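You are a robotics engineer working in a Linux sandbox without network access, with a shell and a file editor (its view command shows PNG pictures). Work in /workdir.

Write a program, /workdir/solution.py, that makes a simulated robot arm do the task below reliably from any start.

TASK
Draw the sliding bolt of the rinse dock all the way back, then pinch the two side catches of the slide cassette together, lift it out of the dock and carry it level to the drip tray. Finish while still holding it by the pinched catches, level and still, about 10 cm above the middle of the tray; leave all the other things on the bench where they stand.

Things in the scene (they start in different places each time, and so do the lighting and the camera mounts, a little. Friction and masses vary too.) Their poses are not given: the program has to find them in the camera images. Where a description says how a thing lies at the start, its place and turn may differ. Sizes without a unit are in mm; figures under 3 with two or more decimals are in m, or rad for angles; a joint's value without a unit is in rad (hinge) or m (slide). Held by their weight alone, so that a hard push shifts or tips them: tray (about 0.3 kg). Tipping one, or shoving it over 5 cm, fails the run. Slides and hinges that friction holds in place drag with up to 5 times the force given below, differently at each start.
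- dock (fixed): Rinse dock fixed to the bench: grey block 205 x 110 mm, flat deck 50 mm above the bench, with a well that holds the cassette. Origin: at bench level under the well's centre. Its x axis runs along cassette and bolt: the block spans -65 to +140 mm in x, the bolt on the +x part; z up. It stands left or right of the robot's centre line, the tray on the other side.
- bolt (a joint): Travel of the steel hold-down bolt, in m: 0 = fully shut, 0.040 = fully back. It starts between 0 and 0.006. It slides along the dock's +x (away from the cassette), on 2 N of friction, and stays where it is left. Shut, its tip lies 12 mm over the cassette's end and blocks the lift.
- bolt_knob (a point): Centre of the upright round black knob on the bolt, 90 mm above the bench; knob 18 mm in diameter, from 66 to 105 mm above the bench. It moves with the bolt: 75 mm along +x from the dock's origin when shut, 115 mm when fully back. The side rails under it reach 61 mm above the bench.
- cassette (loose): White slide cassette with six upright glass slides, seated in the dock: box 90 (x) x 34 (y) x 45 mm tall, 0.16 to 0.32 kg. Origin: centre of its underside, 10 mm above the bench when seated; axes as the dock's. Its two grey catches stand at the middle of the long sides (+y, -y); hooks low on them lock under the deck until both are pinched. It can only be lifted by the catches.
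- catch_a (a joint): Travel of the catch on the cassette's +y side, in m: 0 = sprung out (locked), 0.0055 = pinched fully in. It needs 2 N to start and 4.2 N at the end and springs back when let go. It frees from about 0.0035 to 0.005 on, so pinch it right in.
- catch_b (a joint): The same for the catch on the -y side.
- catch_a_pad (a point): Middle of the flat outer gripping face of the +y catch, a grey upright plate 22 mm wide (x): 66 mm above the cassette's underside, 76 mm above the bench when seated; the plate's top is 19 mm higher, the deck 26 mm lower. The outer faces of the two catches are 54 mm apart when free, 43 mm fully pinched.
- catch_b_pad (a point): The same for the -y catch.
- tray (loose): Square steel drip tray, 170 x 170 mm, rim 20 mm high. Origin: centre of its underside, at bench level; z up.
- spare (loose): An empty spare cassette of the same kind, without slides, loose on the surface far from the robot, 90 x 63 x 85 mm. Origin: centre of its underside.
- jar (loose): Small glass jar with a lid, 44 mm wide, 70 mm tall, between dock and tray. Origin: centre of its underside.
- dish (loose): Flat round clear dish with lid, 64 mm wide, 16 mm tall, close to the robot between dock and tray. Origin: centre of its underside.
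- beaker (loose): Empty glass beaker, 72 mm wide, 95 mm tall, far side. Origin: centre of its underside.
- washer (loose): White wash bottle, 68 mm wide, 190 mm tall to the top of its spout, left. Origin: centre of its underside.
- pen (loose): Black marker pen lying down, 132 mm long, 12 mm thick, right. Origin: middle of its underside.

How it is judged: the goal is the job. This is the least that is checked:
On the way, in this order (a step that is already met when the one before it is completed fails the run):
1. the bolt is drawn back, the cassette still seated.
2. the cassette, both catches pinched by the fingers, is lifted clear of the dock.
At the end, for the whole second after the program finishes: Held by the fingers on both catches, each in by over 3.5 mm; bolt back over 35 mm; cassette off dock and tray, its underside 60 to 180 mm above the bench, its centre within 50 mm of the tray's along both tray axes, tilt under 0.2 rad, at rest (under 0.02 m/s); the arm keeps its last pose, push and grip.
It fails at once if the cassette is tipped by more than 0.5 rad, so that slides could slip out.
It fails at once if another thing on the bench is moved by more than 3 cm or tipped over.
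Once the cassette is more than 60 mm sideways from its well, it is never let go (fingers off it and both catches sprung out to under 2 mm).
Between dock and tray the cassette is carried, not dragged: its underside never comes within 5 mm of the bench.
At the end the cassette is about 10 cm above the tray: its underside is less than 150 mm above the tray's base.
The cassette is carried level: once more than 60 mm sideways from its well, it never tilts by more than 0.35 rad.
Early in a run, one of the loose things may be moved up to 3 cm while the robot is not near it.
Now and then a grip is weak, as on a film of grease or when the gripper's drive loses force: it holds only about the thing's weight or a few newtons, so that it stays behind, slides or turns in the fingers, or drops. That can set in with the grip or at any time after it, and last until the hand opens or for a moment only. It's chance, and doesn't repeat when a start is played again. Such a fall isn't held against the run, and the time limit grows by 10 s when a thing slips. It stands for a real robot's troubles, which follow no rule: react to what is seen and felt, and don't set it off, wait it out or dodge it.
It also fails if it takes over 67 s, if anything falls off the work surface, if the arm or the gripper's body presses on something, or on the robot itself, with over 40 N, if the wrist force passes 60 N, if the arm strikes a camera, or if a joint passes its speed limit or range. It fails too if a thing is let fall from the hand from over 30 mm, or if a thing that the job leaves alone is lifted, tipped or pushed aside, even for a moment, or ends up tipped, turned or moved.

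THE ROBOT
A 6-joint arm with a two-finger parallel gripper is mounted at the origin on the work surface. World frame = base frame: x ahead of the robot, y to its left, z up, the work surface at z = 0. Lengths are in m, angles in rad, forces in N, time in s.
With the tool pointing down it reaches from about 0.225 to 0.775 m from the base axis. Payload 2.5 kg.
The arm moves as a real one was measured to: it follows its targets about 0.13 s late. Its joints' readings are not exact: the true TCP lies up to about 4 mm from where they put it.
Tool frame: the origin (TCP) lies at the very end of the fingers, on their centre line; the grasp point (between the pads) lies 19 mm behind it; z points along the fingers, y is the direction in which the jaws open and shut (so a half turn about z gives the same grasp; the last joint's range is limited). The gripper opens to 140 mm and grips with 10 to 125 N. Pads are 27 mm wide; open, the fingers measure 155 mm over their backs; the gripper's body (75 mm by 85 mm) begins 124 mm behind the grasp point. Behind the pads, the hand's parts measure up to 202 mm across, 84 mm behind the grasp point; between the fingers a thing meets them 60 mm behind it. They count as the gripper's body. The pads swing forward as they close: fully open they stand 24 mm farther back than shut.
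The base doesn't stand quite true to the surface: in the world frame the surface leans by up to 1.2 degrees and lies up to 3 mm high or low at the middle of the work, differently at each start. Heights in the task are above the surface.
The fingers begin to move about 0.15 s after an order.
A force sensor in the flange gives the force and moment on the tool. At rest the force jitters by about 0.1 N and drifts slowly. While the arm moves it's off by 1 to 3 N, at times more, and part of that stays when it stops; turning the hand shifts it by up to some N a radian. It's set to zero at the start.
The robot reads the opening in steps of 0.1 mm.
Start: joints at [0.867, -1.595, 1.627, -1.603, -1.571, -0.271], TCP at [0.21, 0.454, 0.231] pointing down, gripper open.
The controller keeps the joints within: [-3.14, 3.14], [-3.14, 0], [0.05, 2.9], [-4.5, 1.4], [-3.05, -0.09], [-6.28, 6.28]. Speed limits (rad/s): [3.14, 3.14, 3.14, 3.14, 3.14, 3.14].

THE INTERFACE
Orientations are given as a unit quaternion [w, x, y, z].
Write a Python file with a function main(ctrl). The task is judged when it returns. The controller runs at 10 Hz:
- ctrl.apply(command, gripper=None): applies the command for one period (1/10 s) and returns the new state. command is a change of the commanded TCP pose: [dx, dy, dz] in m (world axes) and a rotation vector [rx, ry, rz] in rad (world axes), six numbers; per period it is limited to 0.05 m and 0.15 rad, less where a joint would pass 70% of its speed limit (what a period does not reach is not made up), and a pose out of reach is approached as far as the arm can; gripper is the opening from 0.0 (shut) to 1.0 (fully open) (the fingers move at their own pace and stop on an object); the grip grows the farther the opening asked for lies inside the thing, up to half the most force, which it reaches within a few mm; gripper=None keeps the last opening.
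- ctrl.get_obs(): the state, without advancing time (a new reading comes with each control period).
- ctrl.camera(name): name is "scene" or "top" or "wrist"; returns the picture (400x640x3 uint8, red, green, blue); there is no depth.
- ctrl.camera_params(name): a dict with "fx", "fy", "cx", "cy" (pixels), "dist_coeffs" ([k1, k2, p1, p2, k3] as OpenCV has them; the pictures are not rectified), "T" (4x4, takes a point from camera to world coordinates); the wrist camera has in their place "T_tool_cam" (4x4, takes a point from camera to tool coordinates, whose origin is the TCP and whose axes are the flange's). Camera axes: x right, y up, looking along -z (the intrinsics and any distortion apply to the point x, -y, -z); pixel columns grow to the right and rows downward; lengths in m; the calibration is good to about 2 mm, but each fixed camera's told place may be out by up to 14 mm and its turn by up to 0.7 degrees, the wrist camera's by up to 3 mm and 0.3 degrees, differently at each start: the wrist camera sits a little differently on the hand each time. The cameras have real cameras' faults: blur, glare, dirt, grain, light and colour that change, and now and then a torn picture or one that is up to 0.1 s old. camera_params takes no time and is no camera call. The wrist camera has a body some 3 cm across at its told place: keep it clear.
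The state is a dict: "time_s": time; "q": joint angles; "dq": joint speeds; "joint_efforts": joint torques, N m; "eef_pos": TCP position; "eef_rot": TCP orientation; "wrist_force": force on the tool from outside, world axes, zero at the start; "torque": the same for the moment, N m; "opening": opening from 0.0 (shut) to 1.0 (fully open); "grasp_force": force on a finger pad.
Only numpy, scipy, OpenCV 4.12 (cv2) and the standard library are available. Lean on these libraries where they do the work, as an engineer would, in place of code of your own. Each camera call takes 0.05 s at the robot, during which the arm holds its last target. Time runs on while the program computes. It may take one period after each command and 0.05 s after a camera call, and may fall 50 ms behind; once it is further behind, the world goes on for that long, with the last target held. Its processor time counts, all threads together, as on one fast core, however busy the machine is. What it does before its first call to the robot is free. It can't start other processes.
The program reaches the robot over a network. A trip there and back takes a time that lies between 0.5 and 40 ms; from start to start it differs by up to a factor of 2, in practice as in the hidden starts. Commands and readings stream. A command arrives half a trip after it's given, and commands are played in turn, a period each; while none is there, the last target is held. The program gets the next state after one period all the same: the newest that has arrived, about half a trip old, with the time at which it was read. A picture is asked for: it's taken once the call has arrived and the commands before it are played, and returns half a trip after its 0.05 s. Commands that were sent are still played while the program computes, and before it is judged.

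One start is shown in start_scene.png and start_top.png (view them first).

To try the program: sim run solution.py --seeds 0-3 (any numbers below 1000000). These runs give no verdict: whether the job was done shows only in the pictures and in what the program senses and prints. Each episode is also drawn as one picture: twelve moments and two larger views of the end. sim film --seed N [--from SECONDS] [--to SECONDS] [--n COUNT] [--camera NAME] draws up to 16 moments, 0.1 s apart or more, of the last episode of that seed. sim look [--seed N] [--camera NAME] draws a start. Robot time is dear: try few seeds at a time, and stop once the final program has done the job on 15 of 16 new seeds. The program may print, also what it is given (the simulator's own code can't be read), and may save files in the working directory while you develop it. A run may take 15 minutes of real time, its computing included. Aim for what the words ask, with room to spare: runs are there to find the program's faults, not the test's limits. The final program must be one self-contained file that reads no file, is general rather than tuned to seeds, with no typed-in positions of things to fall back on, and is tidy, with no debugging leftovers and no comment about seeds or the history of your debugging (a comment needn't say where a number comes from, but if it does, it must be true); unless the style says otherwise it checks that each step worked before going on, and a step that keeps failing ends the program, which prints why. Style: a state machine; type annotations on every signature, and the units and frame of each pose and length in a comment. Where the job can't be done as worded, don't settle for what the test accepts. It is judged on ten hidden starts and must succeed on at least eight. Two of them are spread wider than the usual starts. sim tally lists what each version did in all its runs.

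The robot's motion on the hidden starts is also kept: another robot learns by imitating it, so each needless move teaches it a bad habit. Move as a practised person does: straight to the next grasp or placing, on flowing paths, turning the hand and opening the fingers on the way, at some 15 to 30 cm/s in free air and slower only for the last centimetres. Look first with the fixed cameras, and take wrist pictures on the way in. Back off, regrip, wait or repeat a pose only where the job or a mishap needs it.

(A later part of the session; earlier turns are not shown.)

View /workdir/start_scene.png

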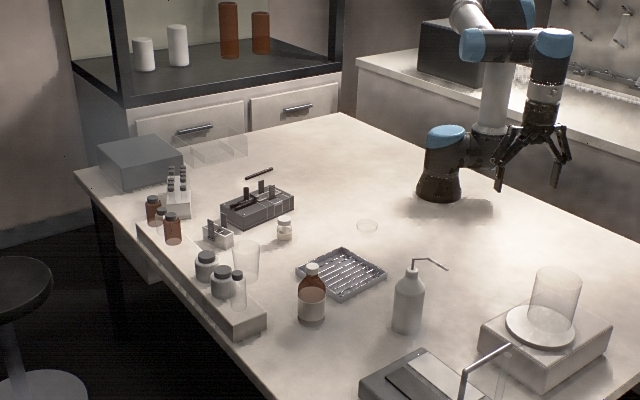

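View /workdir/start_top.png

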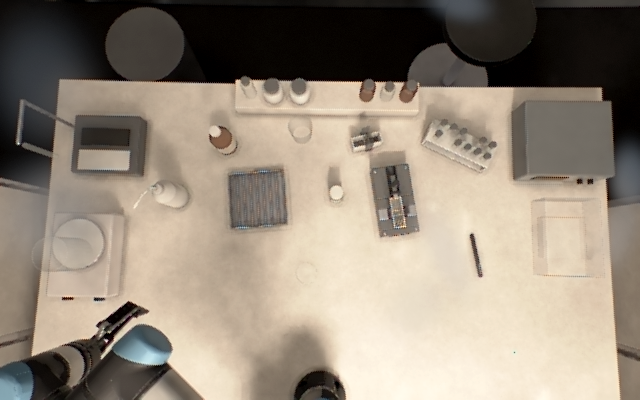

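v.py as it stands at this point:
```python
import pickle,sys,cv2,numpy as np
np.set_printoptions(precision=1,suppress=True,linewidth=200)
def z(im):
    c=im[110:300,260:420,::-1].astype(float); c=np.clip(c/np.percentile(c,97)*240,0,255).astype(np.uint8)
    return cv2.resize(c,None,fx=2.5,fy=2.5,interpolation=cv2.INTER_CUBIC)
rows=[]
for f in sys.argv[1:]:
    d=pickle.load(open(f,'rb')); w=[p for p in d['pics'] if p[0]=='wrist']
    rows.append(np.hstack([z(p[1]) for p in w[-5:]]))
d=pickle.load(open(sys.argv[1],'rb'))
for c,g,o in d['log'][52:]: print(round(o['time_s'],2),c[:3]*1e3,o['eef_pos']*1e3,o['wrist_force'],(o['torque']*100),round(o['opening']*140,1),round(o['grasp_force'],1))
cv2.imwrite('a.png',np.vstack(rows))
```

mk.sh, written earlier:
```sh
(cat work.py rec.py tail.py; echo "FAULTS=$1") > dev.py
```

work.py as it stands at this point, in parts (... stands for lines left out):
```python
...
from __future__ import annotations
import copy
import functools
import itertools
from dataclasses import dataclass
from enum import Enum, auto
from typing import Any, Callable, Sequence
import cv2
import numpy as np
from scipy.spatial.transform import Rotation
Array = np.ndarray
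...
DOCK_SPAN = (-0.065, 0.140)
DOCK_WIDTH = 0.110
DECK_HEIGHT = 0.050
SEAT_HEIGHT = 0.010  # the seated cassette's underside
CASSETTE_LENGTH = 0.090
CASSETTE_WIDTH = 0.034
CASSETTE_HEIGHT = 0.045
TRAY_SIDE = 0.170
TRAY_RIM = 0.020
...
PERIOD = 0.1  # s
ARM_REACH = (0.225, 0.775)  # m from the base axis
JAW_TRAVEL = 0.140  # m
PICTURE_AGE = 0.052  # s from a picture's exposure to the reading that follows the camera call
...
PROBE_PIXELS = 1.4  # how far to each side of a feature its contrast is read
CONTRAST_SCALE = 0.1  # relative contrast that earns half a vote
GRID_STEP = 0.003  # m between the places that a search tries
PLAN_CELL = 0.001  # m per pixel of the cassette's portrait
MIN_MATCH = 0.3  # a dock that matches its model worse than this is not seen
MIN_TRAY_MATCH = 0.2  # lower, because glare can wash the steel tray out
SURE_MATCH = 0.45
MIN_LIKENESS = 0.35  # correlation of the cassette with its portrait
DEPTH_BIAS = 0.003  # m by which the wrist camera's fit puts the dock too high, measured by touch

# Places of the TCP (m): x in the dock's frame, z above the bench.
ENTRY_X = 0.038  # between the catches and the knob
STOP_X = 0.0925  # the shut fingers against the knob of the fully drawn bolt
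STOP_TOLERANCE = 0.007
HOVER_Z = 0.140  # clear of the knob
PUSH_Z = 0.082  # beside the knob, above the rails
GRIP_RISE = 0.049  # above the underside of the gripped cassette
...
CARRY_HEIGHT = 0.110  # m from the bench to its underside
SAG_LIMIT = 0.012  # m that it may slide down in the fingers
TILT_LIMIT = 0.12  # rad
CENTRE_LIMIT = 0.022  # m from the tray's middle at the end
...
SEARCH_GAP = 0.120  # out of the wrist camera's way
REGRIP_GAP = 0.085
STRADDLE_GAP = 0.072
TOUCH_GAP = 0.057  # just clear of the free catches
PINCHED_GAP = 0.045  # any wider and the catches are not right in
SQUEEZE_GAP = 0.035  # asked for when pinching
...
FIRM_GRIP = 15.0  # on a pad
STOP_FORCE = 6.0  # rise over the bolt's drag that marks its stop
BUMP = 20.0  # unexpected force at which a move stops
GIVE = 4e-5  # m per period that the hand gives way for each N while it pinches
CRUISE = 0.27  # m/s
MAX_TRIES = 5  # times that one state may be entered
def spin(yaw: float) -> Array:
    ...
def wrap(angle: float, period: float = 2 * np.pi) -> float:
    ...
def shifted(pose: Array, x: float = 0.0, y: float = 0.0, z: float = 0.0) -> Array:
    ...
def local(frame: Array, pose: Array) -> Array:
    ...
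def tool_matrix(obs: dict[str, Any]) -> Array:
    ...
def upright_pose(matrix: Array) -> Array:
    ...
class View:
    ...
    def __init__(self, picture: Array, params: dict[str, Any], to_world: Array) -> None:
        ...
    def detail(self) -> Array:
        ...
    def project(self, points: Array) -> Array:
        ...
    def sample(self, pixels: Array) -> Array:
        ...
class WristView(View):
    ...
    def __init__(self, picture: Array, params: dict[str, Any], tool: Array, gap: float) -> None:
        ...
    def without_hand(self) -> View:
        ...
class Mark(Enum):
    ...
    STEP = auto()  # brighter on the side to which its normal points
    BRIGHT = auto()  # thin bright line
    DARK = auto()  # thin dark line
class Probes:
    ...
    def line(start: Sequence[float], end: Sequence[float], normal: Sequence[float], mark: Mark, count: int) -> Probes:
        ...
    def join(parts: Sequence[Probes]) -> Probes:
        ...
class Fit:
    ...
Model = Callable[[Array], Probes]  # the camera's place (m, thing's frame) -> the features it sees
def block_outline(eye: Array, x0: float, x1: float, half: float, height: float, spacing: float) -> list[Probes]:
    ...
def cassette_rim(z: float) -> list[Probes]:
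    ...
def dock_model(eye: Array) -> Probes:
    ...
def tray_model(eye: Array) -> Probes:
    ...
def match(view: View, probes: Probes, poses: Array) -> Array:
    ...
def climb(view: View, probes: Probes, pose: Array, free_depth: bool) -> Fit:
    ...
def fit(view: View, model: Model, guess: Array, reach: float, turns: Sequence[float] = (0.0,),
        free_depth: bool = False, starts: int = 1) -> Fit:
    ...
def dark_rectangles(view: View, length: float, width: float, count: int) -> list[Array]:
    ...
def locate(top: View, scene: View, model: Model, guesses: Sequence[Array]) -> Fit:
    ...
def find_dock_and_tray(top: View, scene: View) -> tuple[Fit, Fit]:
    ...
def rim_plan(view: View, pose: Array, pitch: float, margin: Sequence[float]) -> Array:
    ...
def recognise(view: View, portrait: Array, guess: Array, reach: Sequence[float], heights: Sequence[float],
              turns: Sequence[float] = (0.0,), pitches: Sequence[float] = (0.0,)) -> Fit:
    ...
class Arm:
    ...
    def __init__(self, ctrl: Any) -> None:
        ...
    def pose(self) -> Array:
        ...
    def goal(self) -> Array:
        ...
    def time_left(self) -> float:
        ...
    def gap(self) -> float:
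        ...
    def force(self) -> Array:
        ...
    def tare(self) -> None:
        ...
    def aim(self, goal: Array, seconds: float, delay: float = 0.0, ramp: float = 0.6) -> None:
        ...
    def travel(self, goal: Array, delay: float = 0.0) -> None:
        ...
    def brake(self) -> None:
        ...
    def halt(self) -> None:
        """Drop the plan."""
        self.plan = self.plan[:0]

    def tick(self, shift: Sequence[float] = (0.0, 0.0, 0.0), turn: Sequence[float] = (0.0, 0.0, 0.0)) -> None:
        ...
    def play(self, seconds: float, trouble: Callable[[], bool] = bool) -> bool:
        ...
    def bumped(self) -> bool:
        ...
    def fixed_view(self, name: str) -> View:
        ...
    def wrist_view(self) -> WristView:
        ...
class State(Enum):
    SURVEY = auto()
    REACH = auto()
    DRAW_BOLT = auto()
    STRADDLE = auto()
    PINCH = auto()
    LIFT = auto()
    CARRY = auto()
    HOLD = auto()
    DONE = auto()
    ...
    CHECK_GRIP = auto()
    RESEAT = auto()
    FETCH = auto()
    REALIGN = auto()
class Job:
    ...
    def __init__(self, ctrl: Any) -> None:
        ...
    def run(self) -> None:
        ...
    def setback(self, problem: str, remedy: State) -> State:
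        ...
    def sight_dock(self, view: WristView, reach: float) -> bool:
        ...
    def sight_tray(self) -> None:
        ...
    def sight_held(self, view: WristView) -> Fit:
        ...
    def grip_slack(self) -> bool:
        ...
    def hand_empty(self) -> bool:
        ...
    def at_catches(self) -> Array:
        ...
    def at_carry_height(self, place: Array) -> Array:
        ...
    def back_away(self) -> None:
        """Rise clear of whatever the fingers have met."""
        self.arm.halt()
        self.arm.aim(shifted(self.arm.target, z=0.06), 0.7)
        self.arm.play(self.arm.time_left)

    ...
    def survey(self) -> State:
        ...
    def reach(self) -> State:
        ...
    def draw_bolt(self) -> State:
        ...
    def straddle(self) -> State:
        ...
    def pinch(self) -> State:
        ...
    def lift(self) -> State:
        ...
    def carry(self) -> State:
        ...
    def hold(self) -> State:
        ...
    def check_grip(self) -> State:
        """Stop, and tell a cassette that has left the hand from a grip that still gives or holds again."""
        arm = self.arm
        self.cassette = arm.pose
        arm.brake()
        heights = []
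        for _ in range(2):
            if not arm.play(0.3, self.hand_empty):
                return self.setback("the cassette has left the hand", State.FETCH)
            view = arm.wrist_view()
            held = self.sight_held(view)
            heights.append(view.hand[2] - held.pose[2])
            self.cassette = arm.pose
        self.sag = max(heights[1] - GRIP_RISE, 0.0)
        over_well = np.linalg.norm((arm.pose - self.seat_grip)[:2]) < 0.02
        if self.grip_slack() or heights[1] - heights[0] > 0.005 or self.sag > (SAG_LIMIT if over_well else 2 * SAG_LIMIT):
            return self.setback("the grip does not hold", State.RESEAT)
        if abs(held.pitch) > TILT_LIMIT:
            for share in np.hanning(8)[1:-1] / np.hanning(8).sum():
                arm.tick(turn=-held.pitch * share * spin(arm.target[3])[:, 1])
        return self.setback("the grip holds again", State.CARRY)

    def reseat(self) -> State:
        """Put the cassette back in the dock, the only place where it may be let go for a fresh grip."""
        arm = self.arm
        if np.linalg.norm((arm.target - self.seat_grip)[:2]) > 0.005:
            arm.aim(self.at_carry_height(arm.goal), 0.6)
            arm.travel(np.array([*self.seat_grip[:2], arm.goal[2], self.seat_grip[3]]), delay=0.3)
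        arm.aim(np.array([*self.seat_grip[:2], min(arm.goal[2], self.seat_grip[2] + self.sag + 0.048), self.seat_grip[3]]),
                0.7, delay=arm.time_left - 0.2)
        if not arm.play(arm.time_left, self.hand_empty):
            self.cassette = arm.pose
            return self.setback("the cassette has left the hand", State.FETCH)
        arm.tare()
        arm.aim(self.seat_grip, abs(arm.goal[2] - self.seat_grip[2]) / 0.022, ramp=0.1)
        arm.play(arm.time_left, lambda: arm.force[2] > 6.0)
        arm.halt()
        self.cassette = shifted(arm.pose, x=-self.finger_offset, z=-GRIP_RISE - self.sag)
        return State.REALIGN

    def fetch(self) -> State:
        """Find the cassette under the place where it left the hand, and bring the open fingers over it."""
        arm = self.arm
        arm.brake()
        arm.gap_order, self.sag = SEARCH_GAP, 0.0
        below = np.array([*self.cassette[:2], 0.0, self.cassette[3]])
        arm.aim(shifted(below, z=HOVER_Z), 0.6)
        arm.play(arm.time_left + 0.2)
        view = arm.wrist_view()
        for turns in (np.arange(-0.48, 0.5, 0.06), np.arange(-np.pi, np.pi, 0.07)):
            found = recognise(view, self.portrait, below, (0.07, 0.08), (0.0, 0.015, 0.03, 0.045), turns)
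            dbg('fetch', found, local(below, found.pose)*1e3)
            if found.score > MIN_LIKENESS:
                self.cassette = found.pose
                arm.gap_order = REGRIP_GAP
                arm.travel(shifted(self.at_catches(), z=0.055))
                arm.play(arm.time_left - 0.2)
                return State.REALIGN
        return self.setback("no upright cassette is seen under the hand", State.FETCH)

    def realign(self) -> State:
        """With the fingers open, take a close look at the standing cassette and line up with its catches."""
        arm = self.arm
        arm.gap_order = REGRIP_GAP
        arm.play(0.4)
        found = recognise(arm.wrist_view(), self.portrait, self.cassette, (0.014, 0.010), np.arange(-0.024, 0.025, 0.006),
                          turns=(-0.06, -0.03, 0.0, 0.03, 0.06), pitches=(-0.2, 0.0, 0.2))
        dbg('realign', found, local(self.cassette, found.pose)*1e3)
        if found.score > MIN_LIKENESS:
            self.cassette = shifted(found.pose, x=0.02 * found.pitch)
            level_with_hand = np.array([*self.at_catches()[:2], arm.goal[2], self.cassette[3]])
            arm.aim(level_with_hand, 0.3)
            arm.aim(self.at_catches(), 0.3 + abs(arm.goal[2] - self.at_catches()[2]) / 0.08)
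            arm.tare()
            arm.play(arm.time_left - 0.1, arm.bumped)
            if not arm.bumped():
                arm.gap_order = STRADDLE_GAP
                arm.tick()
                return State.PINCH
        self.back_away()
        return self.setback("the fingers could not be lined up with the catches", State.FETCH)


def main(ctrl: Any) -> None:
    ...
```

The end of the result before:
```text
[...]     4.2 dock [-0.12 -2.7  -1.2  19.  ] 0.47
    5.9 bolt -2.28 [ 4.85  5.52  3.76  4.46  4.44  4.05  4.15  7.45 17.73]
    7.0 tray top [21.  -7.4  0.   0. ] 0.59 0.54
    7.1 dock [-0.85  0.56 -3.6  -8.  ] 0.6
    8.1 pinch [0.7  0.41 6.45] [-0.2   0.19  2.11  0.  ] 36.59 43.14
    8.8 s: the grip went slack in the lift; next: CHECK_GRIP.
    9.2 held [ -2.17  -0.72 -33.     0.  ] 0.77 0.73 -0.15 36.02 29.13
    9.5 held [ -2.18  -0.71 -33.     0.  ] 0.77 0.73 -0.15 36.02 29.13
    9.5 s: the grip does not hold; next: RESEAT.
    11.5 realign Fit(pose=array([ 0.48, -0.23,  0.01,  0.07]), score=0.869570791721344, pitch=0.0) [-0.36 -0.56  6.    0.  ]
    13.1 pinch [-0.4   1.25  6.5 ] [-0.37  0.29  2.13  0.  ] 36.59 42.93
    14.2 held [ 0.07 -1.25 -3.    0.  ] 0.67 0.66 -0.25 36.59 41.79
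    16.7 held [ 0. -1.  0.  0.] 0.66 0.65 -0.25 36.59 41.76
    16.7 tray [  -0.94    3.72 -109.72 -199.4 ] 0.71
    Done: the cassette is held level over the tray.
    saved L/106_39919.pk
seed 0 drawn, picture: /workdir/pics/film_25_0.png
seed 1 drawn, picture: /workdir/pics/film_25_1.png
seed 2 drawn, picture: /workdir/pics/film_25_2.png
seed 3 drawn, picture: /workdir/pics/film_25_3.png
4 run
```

```bash
cd /workdir; cat > v.py <<'E'
import pickle,sys,cv2,numpy as np
def z(im):
    c=im[100:300,240:440,::-1].astype(float); c=np.clip(c/np.percentile(c,97)*240,0,255).astype(np.uint8)
    return cv2.resize(c,None,fx=2.5,fy=2.5,interpolation=cv2.INTER_CUBIC)
rows=[]
for f in sys.argv[2:]:
    d=pickle.load(open(f,'rb')); w=[p for p in d['pics'] if p[0]=='wrist']
    rows.append(np.hstack([z(w[int(k)][1]) for k in sys.argv[1].split(',')]))
cv2.imwrite('a.png',np.vstack(rows))
E
python3 v.py 5,6,7,-1 L/109* L/108*; sim film --seed 0 --from 9.3 --to 10.8 --n 12
```

View /workdir/a.png

```text
picture: /workdir/pics/part_0_0.png
```

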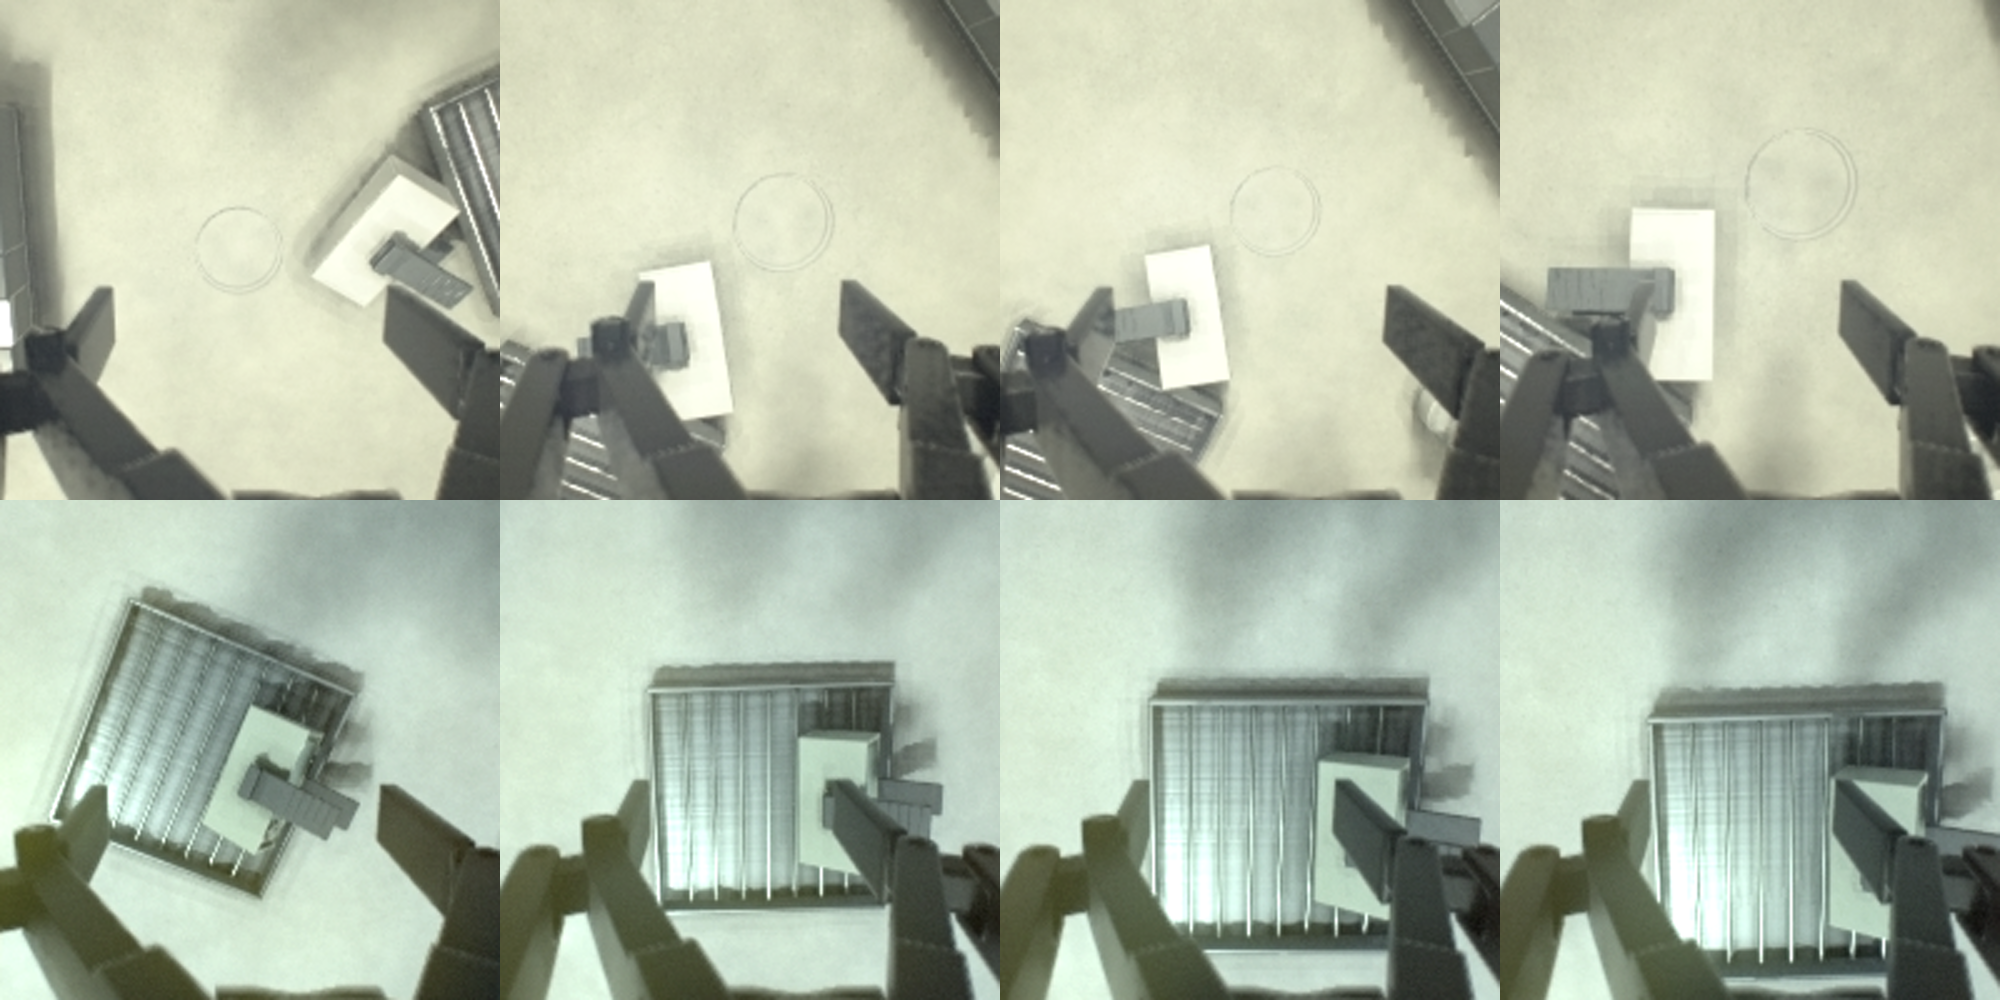

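```bash
cd /workdir; python3 - <<'E'
import pickle,glob,numpy as np
np.set_printoptions(precision=1,suppress=True,linewidth=200)
for f in glob.glob('L/10[67]*'):
  d=pickle.load(open(f,'rb'));print(f)
  for c,g,o in d['log']:
    if np.linalg.norm(o['wrist_force'])>17: print(round(o['time_s'],2),c[:3]*1e3,o['eef_pos']*1e3,o['wrist_force'],round(o['opening']*140,1),round(o['grasp_force'],1))
s=open('work.py').read()
s=s.replace('''        """Drop the plan."""
        self.plan = self.plan[:0]''','''        """Replace the plan by a step back to where the arm is, which takes the load off what it has met."""
        self.plan = np.append((self.pose - self.target)[:3], 0.0)[None]''')
s=s.replace("self.arm.aim(shifted(self.arm.target, z=0.06), 0.7)","self.arm.aim(shifted(self.arm.goal, z=0.06), 0.7)")
s=s.replace("/ 0.022, ramp=0.1)\n        arm.play(arm.time_left, lambda: arm.force[2] > 6.0)","/ 0.016, ramp=0.1)\n        arm.play(arm.time_left, lambda: arm.force[2] > STOP_FORCE)")
a=s.index("    def fetch"); b=s.index("    def realign")
s=s[:a]+'''    def fetch(self) -> State:
        """Find the cassette under the place where it left the hand, and bring the open fingers over it."""
        arm = self.arm
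        arm.brake()
        arm.gap_order, self.sag = SEARCH_GAP, 0.0
        below = arm.goal * [1, 1, 0, 1]
        arm.aim(shifted(below, z=max(arm.goal[2], HOVER_Z)), 0.6)
        arm.play(arm.time_left + 0.2)
        found = recognise(arm.wrist_view(), self.portrait, below, (0.06, 0.08), (0.0, 0.012, 0.024, 0.036),
                          turns=np.arange(-0.7, 0.71, 0.05))
        dbg('fetch', found, local(below, found.pose)*1e3)
        if found.score < MIN_LIKENESS:
            return self.setback("no upright cassette is seen under the hand", State.FETCH)
        self.cassette = found.pose
        arm.gap_order = REGRIP_GAP
        arm.travel(shifted(self.at_catches(), z=0.055))
        arm.play(arm.time_left - 0.2)
        return State.REALIGN

'''+s[b:]
s=s.replace("        self.cassette = arm.pose\n        arm.brake()","        arm.brake()").replace("[2])\n            self.cassette = arm.pose\n","[2])\n").replace("            self.cassette = arm.pose\n","")
s=s.replace("MIN_LIKENESS = 0.35","MIN_LIKENESS = 0.45")
open('work.py','w').write(s)
E
sh mk.sh "{42116:('drop',36,4),41378:('drop',25,3),40740:('drop',9,5),39919:('drop',24,3)}"; sim run dev.py --seeds 0-3 | grep -v ' dock \|survey'
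```

```text
L/106_39919.pk
5.91 [1.3 0.1 0. ] [ 566.5 -226.1   82.1] [-16.2  -0.9   8.6] -0.0 7.9
6.01 [-1.4 -0.1  0. ] [ 566.7 -226.2   81.9] [-23.7   0.2  13.2] -0.0 11.8
6.11 [-6.7 -0.5  0. ] [ 566.5 -226.7   82.2] [-13.4 -15.1   3. ] 3.9 7.4
7.87 [-0.   0.   0.2] [ 473.7 -232.5   56.3] [-2.7 -0.6 17.6] 40.1 21.2
7.97 [-0.1  0.   0.7] [ 473.9 -232.7   56.9] [-3.7  1.7 21.2] 37.3 41.0
11.03 [0. 0. 0.] [ 474.1 -232.9   82.4] [-5.8  3.1 35.4] 36.1 34.4
12.89 [-0.   0.   0.3] [ 473.1 -232.8   56.7] [-3.3  1.2 16.8] 40.1 21.1
12.99 [-0.1  0.1  0.7] [ 473.3 -232.9   57.3] [-5.4  3.8 21.8] 37.3 40.9
L/107_40740.pk
5.36 [-1.3  0.4  0. ] [674.1 171.9  85.7] [-19.6   2.2  10.6] -0.0 8.8
7.21 [-0.   0.   0.3] [586.9 201.9  61.3] [-5.7 -0.4 17.2] 40.2 21.5
7.31 [-0.1  0.   0.7] [587.1 201.8  61.9] [-5.2 -1.7 17. ] 37.3 41.4
seed 0: ran (20.37 s, 1.56 s of it while the program computed)
  peaks (forces smoothed over 0.04 s; joint_speed as a share of its limit): {'wrist_N': 26.99, 'joint_speed': 0.21}
  printed:
    fault ('drop', 36, 4)
    5.1 bolt 2.46 [ 8.56  9.08  6.76  7.2   7.91  8.76  8.02  8.55  8.32  8.18  7.95  8.37 19.12]
    6.2 tray top [  4.2 -26.2   0.  -16. ] 0.62 0.62
    7.3 pinch [0.8  1.97 5.25] [-0.26 -0.11  2.14  0.  ] 36.71 44.15
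    8.4 held [ 1. -1.  0.  0.] 0.66 0.65 0.15 36.59 43.25
    11.1 held [ 2.98 -0.51  6.    0.  ] 0.7 0.69 0.15 55.63 0.0
    11.1 tray [  10.17    2.91 -115.85  491.1 ] 0.58
    11.2 s: the cassette is not held as it was; next: CHECK_GRIP.
    11.7 held [-14.56   3.52 -47.48   0.  ] 0.16 0.2 -0.25 35.91 0.0
    11.8 s: the cassette has left the hand; next: FETCH.
    12.8 fetch Fit(pose=array([ 0.4 , -0.17,  0.04,  0.07]), score=0.47109031677246094, pitch=0.0) [-15.54  34.08  36.   450.  ]
    14.2 realign Fit(pose=array([ 0.39, -0.17,  0.04,  0.07]), score=0.4116484820842743, pitch=0.0) [-11.41  -3.61   6.     0.  ]
    14.9 s: the fingers could not be lined up with the catches; next: FETCH.
    15.9 fetch Fit(pose=array([ 0.39, -0.18,  0.04,  0.07]), score=0.438118577003479, pitch=0.0) [-20.14  -4.22  36.     0.  ]
    15.8 s: no upright cassette is seen under the hand; next: FETCH.
    17.0 fetch Fit(pose=array([ 0.39, -0.18,  0.04,  0.07]), score=0.4363621473312378, pitch=0.0) [-20.14  -4.22  36.     0.  ]
    16.8 s: no upright cassette is seen under the hand; next: FETCH.
    18.0 fetch Fit(pose=array([ 0.39, -0.18,  0.04,  0.07]), score=0.43700549006462097, pitch=0.0) [-20.14  -4.22  36.     0.  ]
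    17.9 s: no upright cassette is seen under the hand; next: FETCH.
    19.1 fetch Fit(pose=array([ 0.39, -0.18,  0.04,  0.07]), score=0.44015175104141235, pitch=0.0) [-20.14  -4.22  36.     0.  ]
    18.9 s: no upright cassette is seen under the hand; next: FETCH.
    Giving up after 5 tries at FETCH: no upright cassette is seen under the hand.
    saved L/112_42116.pk
seed 1: ran (17.83 s, 1.27 s of it while the program computed)
  peaks (forces smoothed over 0.04 s; joint_speed as a share of its limit): {'wrist_N': 16.81, 'joint_speed': 0.21}
  printed:
    fault ('drop', 25, 3)
    6.1 bolt 1.54 [ 6.52  6.13  5.27  4.98  5.6   5.97  4.75  6.2   5.93  5.75  6.63 14.07]
    7.1 tray top [ 30.8 -10.8   0.  -40. ] 0.72 0.66
    8.2 pinch [1.08 0.04 8.05] [-0.    0.1   1.59  0.  ] 36.71 44.5
    9.3 held [ 0.02  0.75 -3.    0.  ] 0.66 0.66 0.15 36.59 43.21
    10.8 s: the grip went slack on the way; next: CHECK_GRIP.
    11.1 held [  6.56   3.77 -40.94   0.  ] 0.33 0.39 -0.35 35.91 0.0
    11.2 s: the cassette has left the hand; next: FETCH.
    12.3 fetch Fit(pose=array([0.4 , 0.12, 0.04, 1.06]), score=0.3293443024158478, pitch=0.0) [-50.86  38.95  36.   700.  ]
    12.1 s: no upright cassette is seen under the hand; next: FETCH.
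    13.3 fetch Fit(pose=array([0.4 , 0.12, 0.04, 1.06]), score=0.32587918639183044, pitch=0.0) [-50.86  38.95  36.   700.  ]
    13.2 s: no upright cassette is seen under the hand; next: FETCH.
    14.4 fetch Fit(pose=array([0.4 , 0.12, 0.04, 1.06]), score=0.3333638310432434, pitch=0.0) [-50.86  38.96  36.   700.  ]
    14.2 s: no upright cassette is seen under the hand; next: FETCH.
    15.5 fetch Fit(pose=array([0.39, 0.12, 0.  , 1.06]), score=0.32903313636779785, pitch=0.0) [-57.86  45.41   0.   700.  ]
    15.3 s: no upright cassette is seen under the hand; next: FETCH.
    16.5 fetch Fit(pose=array([0.4 , 0.12, 0.01, 1.06]), score=0.3302249610424042, pitch=0.0) [-54.76  43.9   12.   700.  ]
    16.3 s: no upright cassette is seen under the hand; next: FETCH.
    Giving up after 5 tries at FETCH: no upright cassette is seen under the hand.
    saved L/110_41378.pk
seed 2: stopped at 17.12 s: the force at the wrist passed 60 N (17.12 s, 1.03 s of it while the program computed)
  peaks (forces smoothed over 0.04 s; joint_speed as a share of its limit): {'wrist_N': 62.34, 'joint_speed': 0.16}
  printed:
    fault ('drop', 9, 5)
    5.3 bolt 2.06 [ 5.93  1.99  3.16  3.34  2.97  2.99  2.65  2.62  3.14  3.34  3.03 10.58]
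    6.3 tray top [ 15.8  11.2   0.  -20. ] 0.74 0.78
    7.4 pinch [1.25 1.61 5.75] [-0.17 -0.06  2.05  0.  ] 36.71 44.37
    8.4 s: the grip went slack in the lift; next: CHECK_GRIP.
    8.8 held [11.26  7.21 18.03  0.  ] 0.34 0.41 -0.35 55.97 0.0
    8.9 s: the cassette has left the hand; next: FETCH.
    9.9 fetch Fit(pose=array([ 0.59,  0.22,  0.02, -0.32]), score=0.598090648651123, pitch=0.0) [-4.54 13.42 24.    0.  ]
    10.9 realign Fit(pose=array([ 0.59,  0.22,  0.04, -0.32]), score=0.6888718605041504, pitch=0.0) [ 1.16 -0.21 12.    0.  ]
    12.7 pinch [-0.5   1.02  8.94] [ 0.02 -0.13  1.21  0.  ] 35.23 5.93
    12.7 s: the catches are not firmly pinched; next: REALIGN.
    13.3 realign Fit(pose=array([ 0.59,  0.22,  0.04, -0.32]), score=0.38906702399253845, pitch=0.2) [ 0.97 10.48  6.2   0.  ]
    14.0 s: the fingers could not be lined up with the catches; next: FETCH.
    15.0 fetch Fit(pose=array([ 0.65,  0.22,  0.  , -0.32]), score=0.5406204462051392, pitch=0.0) [55. 29.  0.  0.]
    16.2 realign Fit(pose=array([ 0.65,  0.23,  0.02, -0.32]), score=0.49970313906669617, pitch=0.0) [-4.7   0.59 24.    0.  ]
seed 3: ran (22.77 s, 0.93 s of it while the program computed)
  peaks (forces smoothed over 0.04 s; joint_speed as a share of its limit): {'wrist_N': 22.42, 'joint_speed': 0.24}
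  printed:
    fault ('drop', 24, 3)
    5.8 bolt -2.09 [ 3.98  3.69  3.84  3.19  3.48  3.49  3.05  3.25 13.84]
    6.9 tray top [21.  -7.4  0.   0. ] 0.59 0.54
    8.0 pinch [ 1.04 -0.83  5.81] [-0.3  0.1  2.   0. ] 36.59 42.34
    9.0 held [ 0.07 -0.25 -3.    0.  ] 0.65 0.64 0.15 36.48 41.38
    10.5 s: the grip went slack on the way; next: CHECK_GRIP.
    10.8 s: the cassette has left the hand; next: FETCH.
    11.9 fetch Fit(pose=array([ 0.51,  0.1 ,  0.04, -0.13]), score=0.4771652817726135, pitch=0.0) [ -11.86   11.07   36.   -200.  ]
    12.9 realign Fit(pose=array([ 0.51,  0.09,  0.05, -0.1 ]), score=0.49605485796928406, pitch=-0.2) [-1.33 -0.98 16.81 30.  ]
    14.8 pinch [-0.05  0.17 -0.2 ] [ 0. -0. -0.  0.] 35.0 0.0
    14.8 s: the catches are not firmly pinched; next: REALIGN.
    15.3 realign Fit(pose=array([ 0.51,  0.1 ,  0.04, -0.1 ]), score=0.4720611274242401, pitch=-0.2) [  2.28   0.52 -16.41   0.  ]
    16.8 pinch [-0.02  0.01  0.26] [0. 0. 0. 0.] 35.0 0.0
    16.8 s: the catches are not firmly pinched; next: REALIGN.
    17.4 realign Fit(pose=array([ 0.51,  0.1 ,  0.04, -0.1 ]), score=0.468241810798645, pitch=-0.2) [3.92 0.   0.79 0.  ]
    18.7 pinch [0.19 0.11 0.12] [-0. -0.  0.  0.] 35.0 0.0
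    18.7 s: the catches are not firmly pinched; next: REALIGN.
    19.3 realign Fit(pose=array([ 0.51,  0.1 ,  0.04, -0.1 ]), score=0.4664158523082733, pitch=-0.2) [3.92 0.   0.79 0.  ]
    20.6 pinch [-0.13  0.3   0.07] [-0. -0.  0.  0.] 35.0 0.0
    20.6 s: the catches are not firmly pinched; next: REALIGN.
    21.1 realign Fit(pose=array([ 0.51,  0.1 ,  0.04, -0.1 ]), score=0.4754970073699951, pitch=-0.2) [ 4.9  -0.    0.99  0.  ]
    Giving up after 5 tries at PINCH: the catches are not firmly pinched.
    saved L/111_39919.pk
seed 0 drawn, picture: /workdir/pics/film_29_0.png
seed 1 drawn, picture: /workdir/pics/film_29_1.png
seed 2 drawn, picture: /workdir/pics/film_29_2.png
seed 3 drawn, picture: /workdir/pics/film_29_3.png
4 run
```

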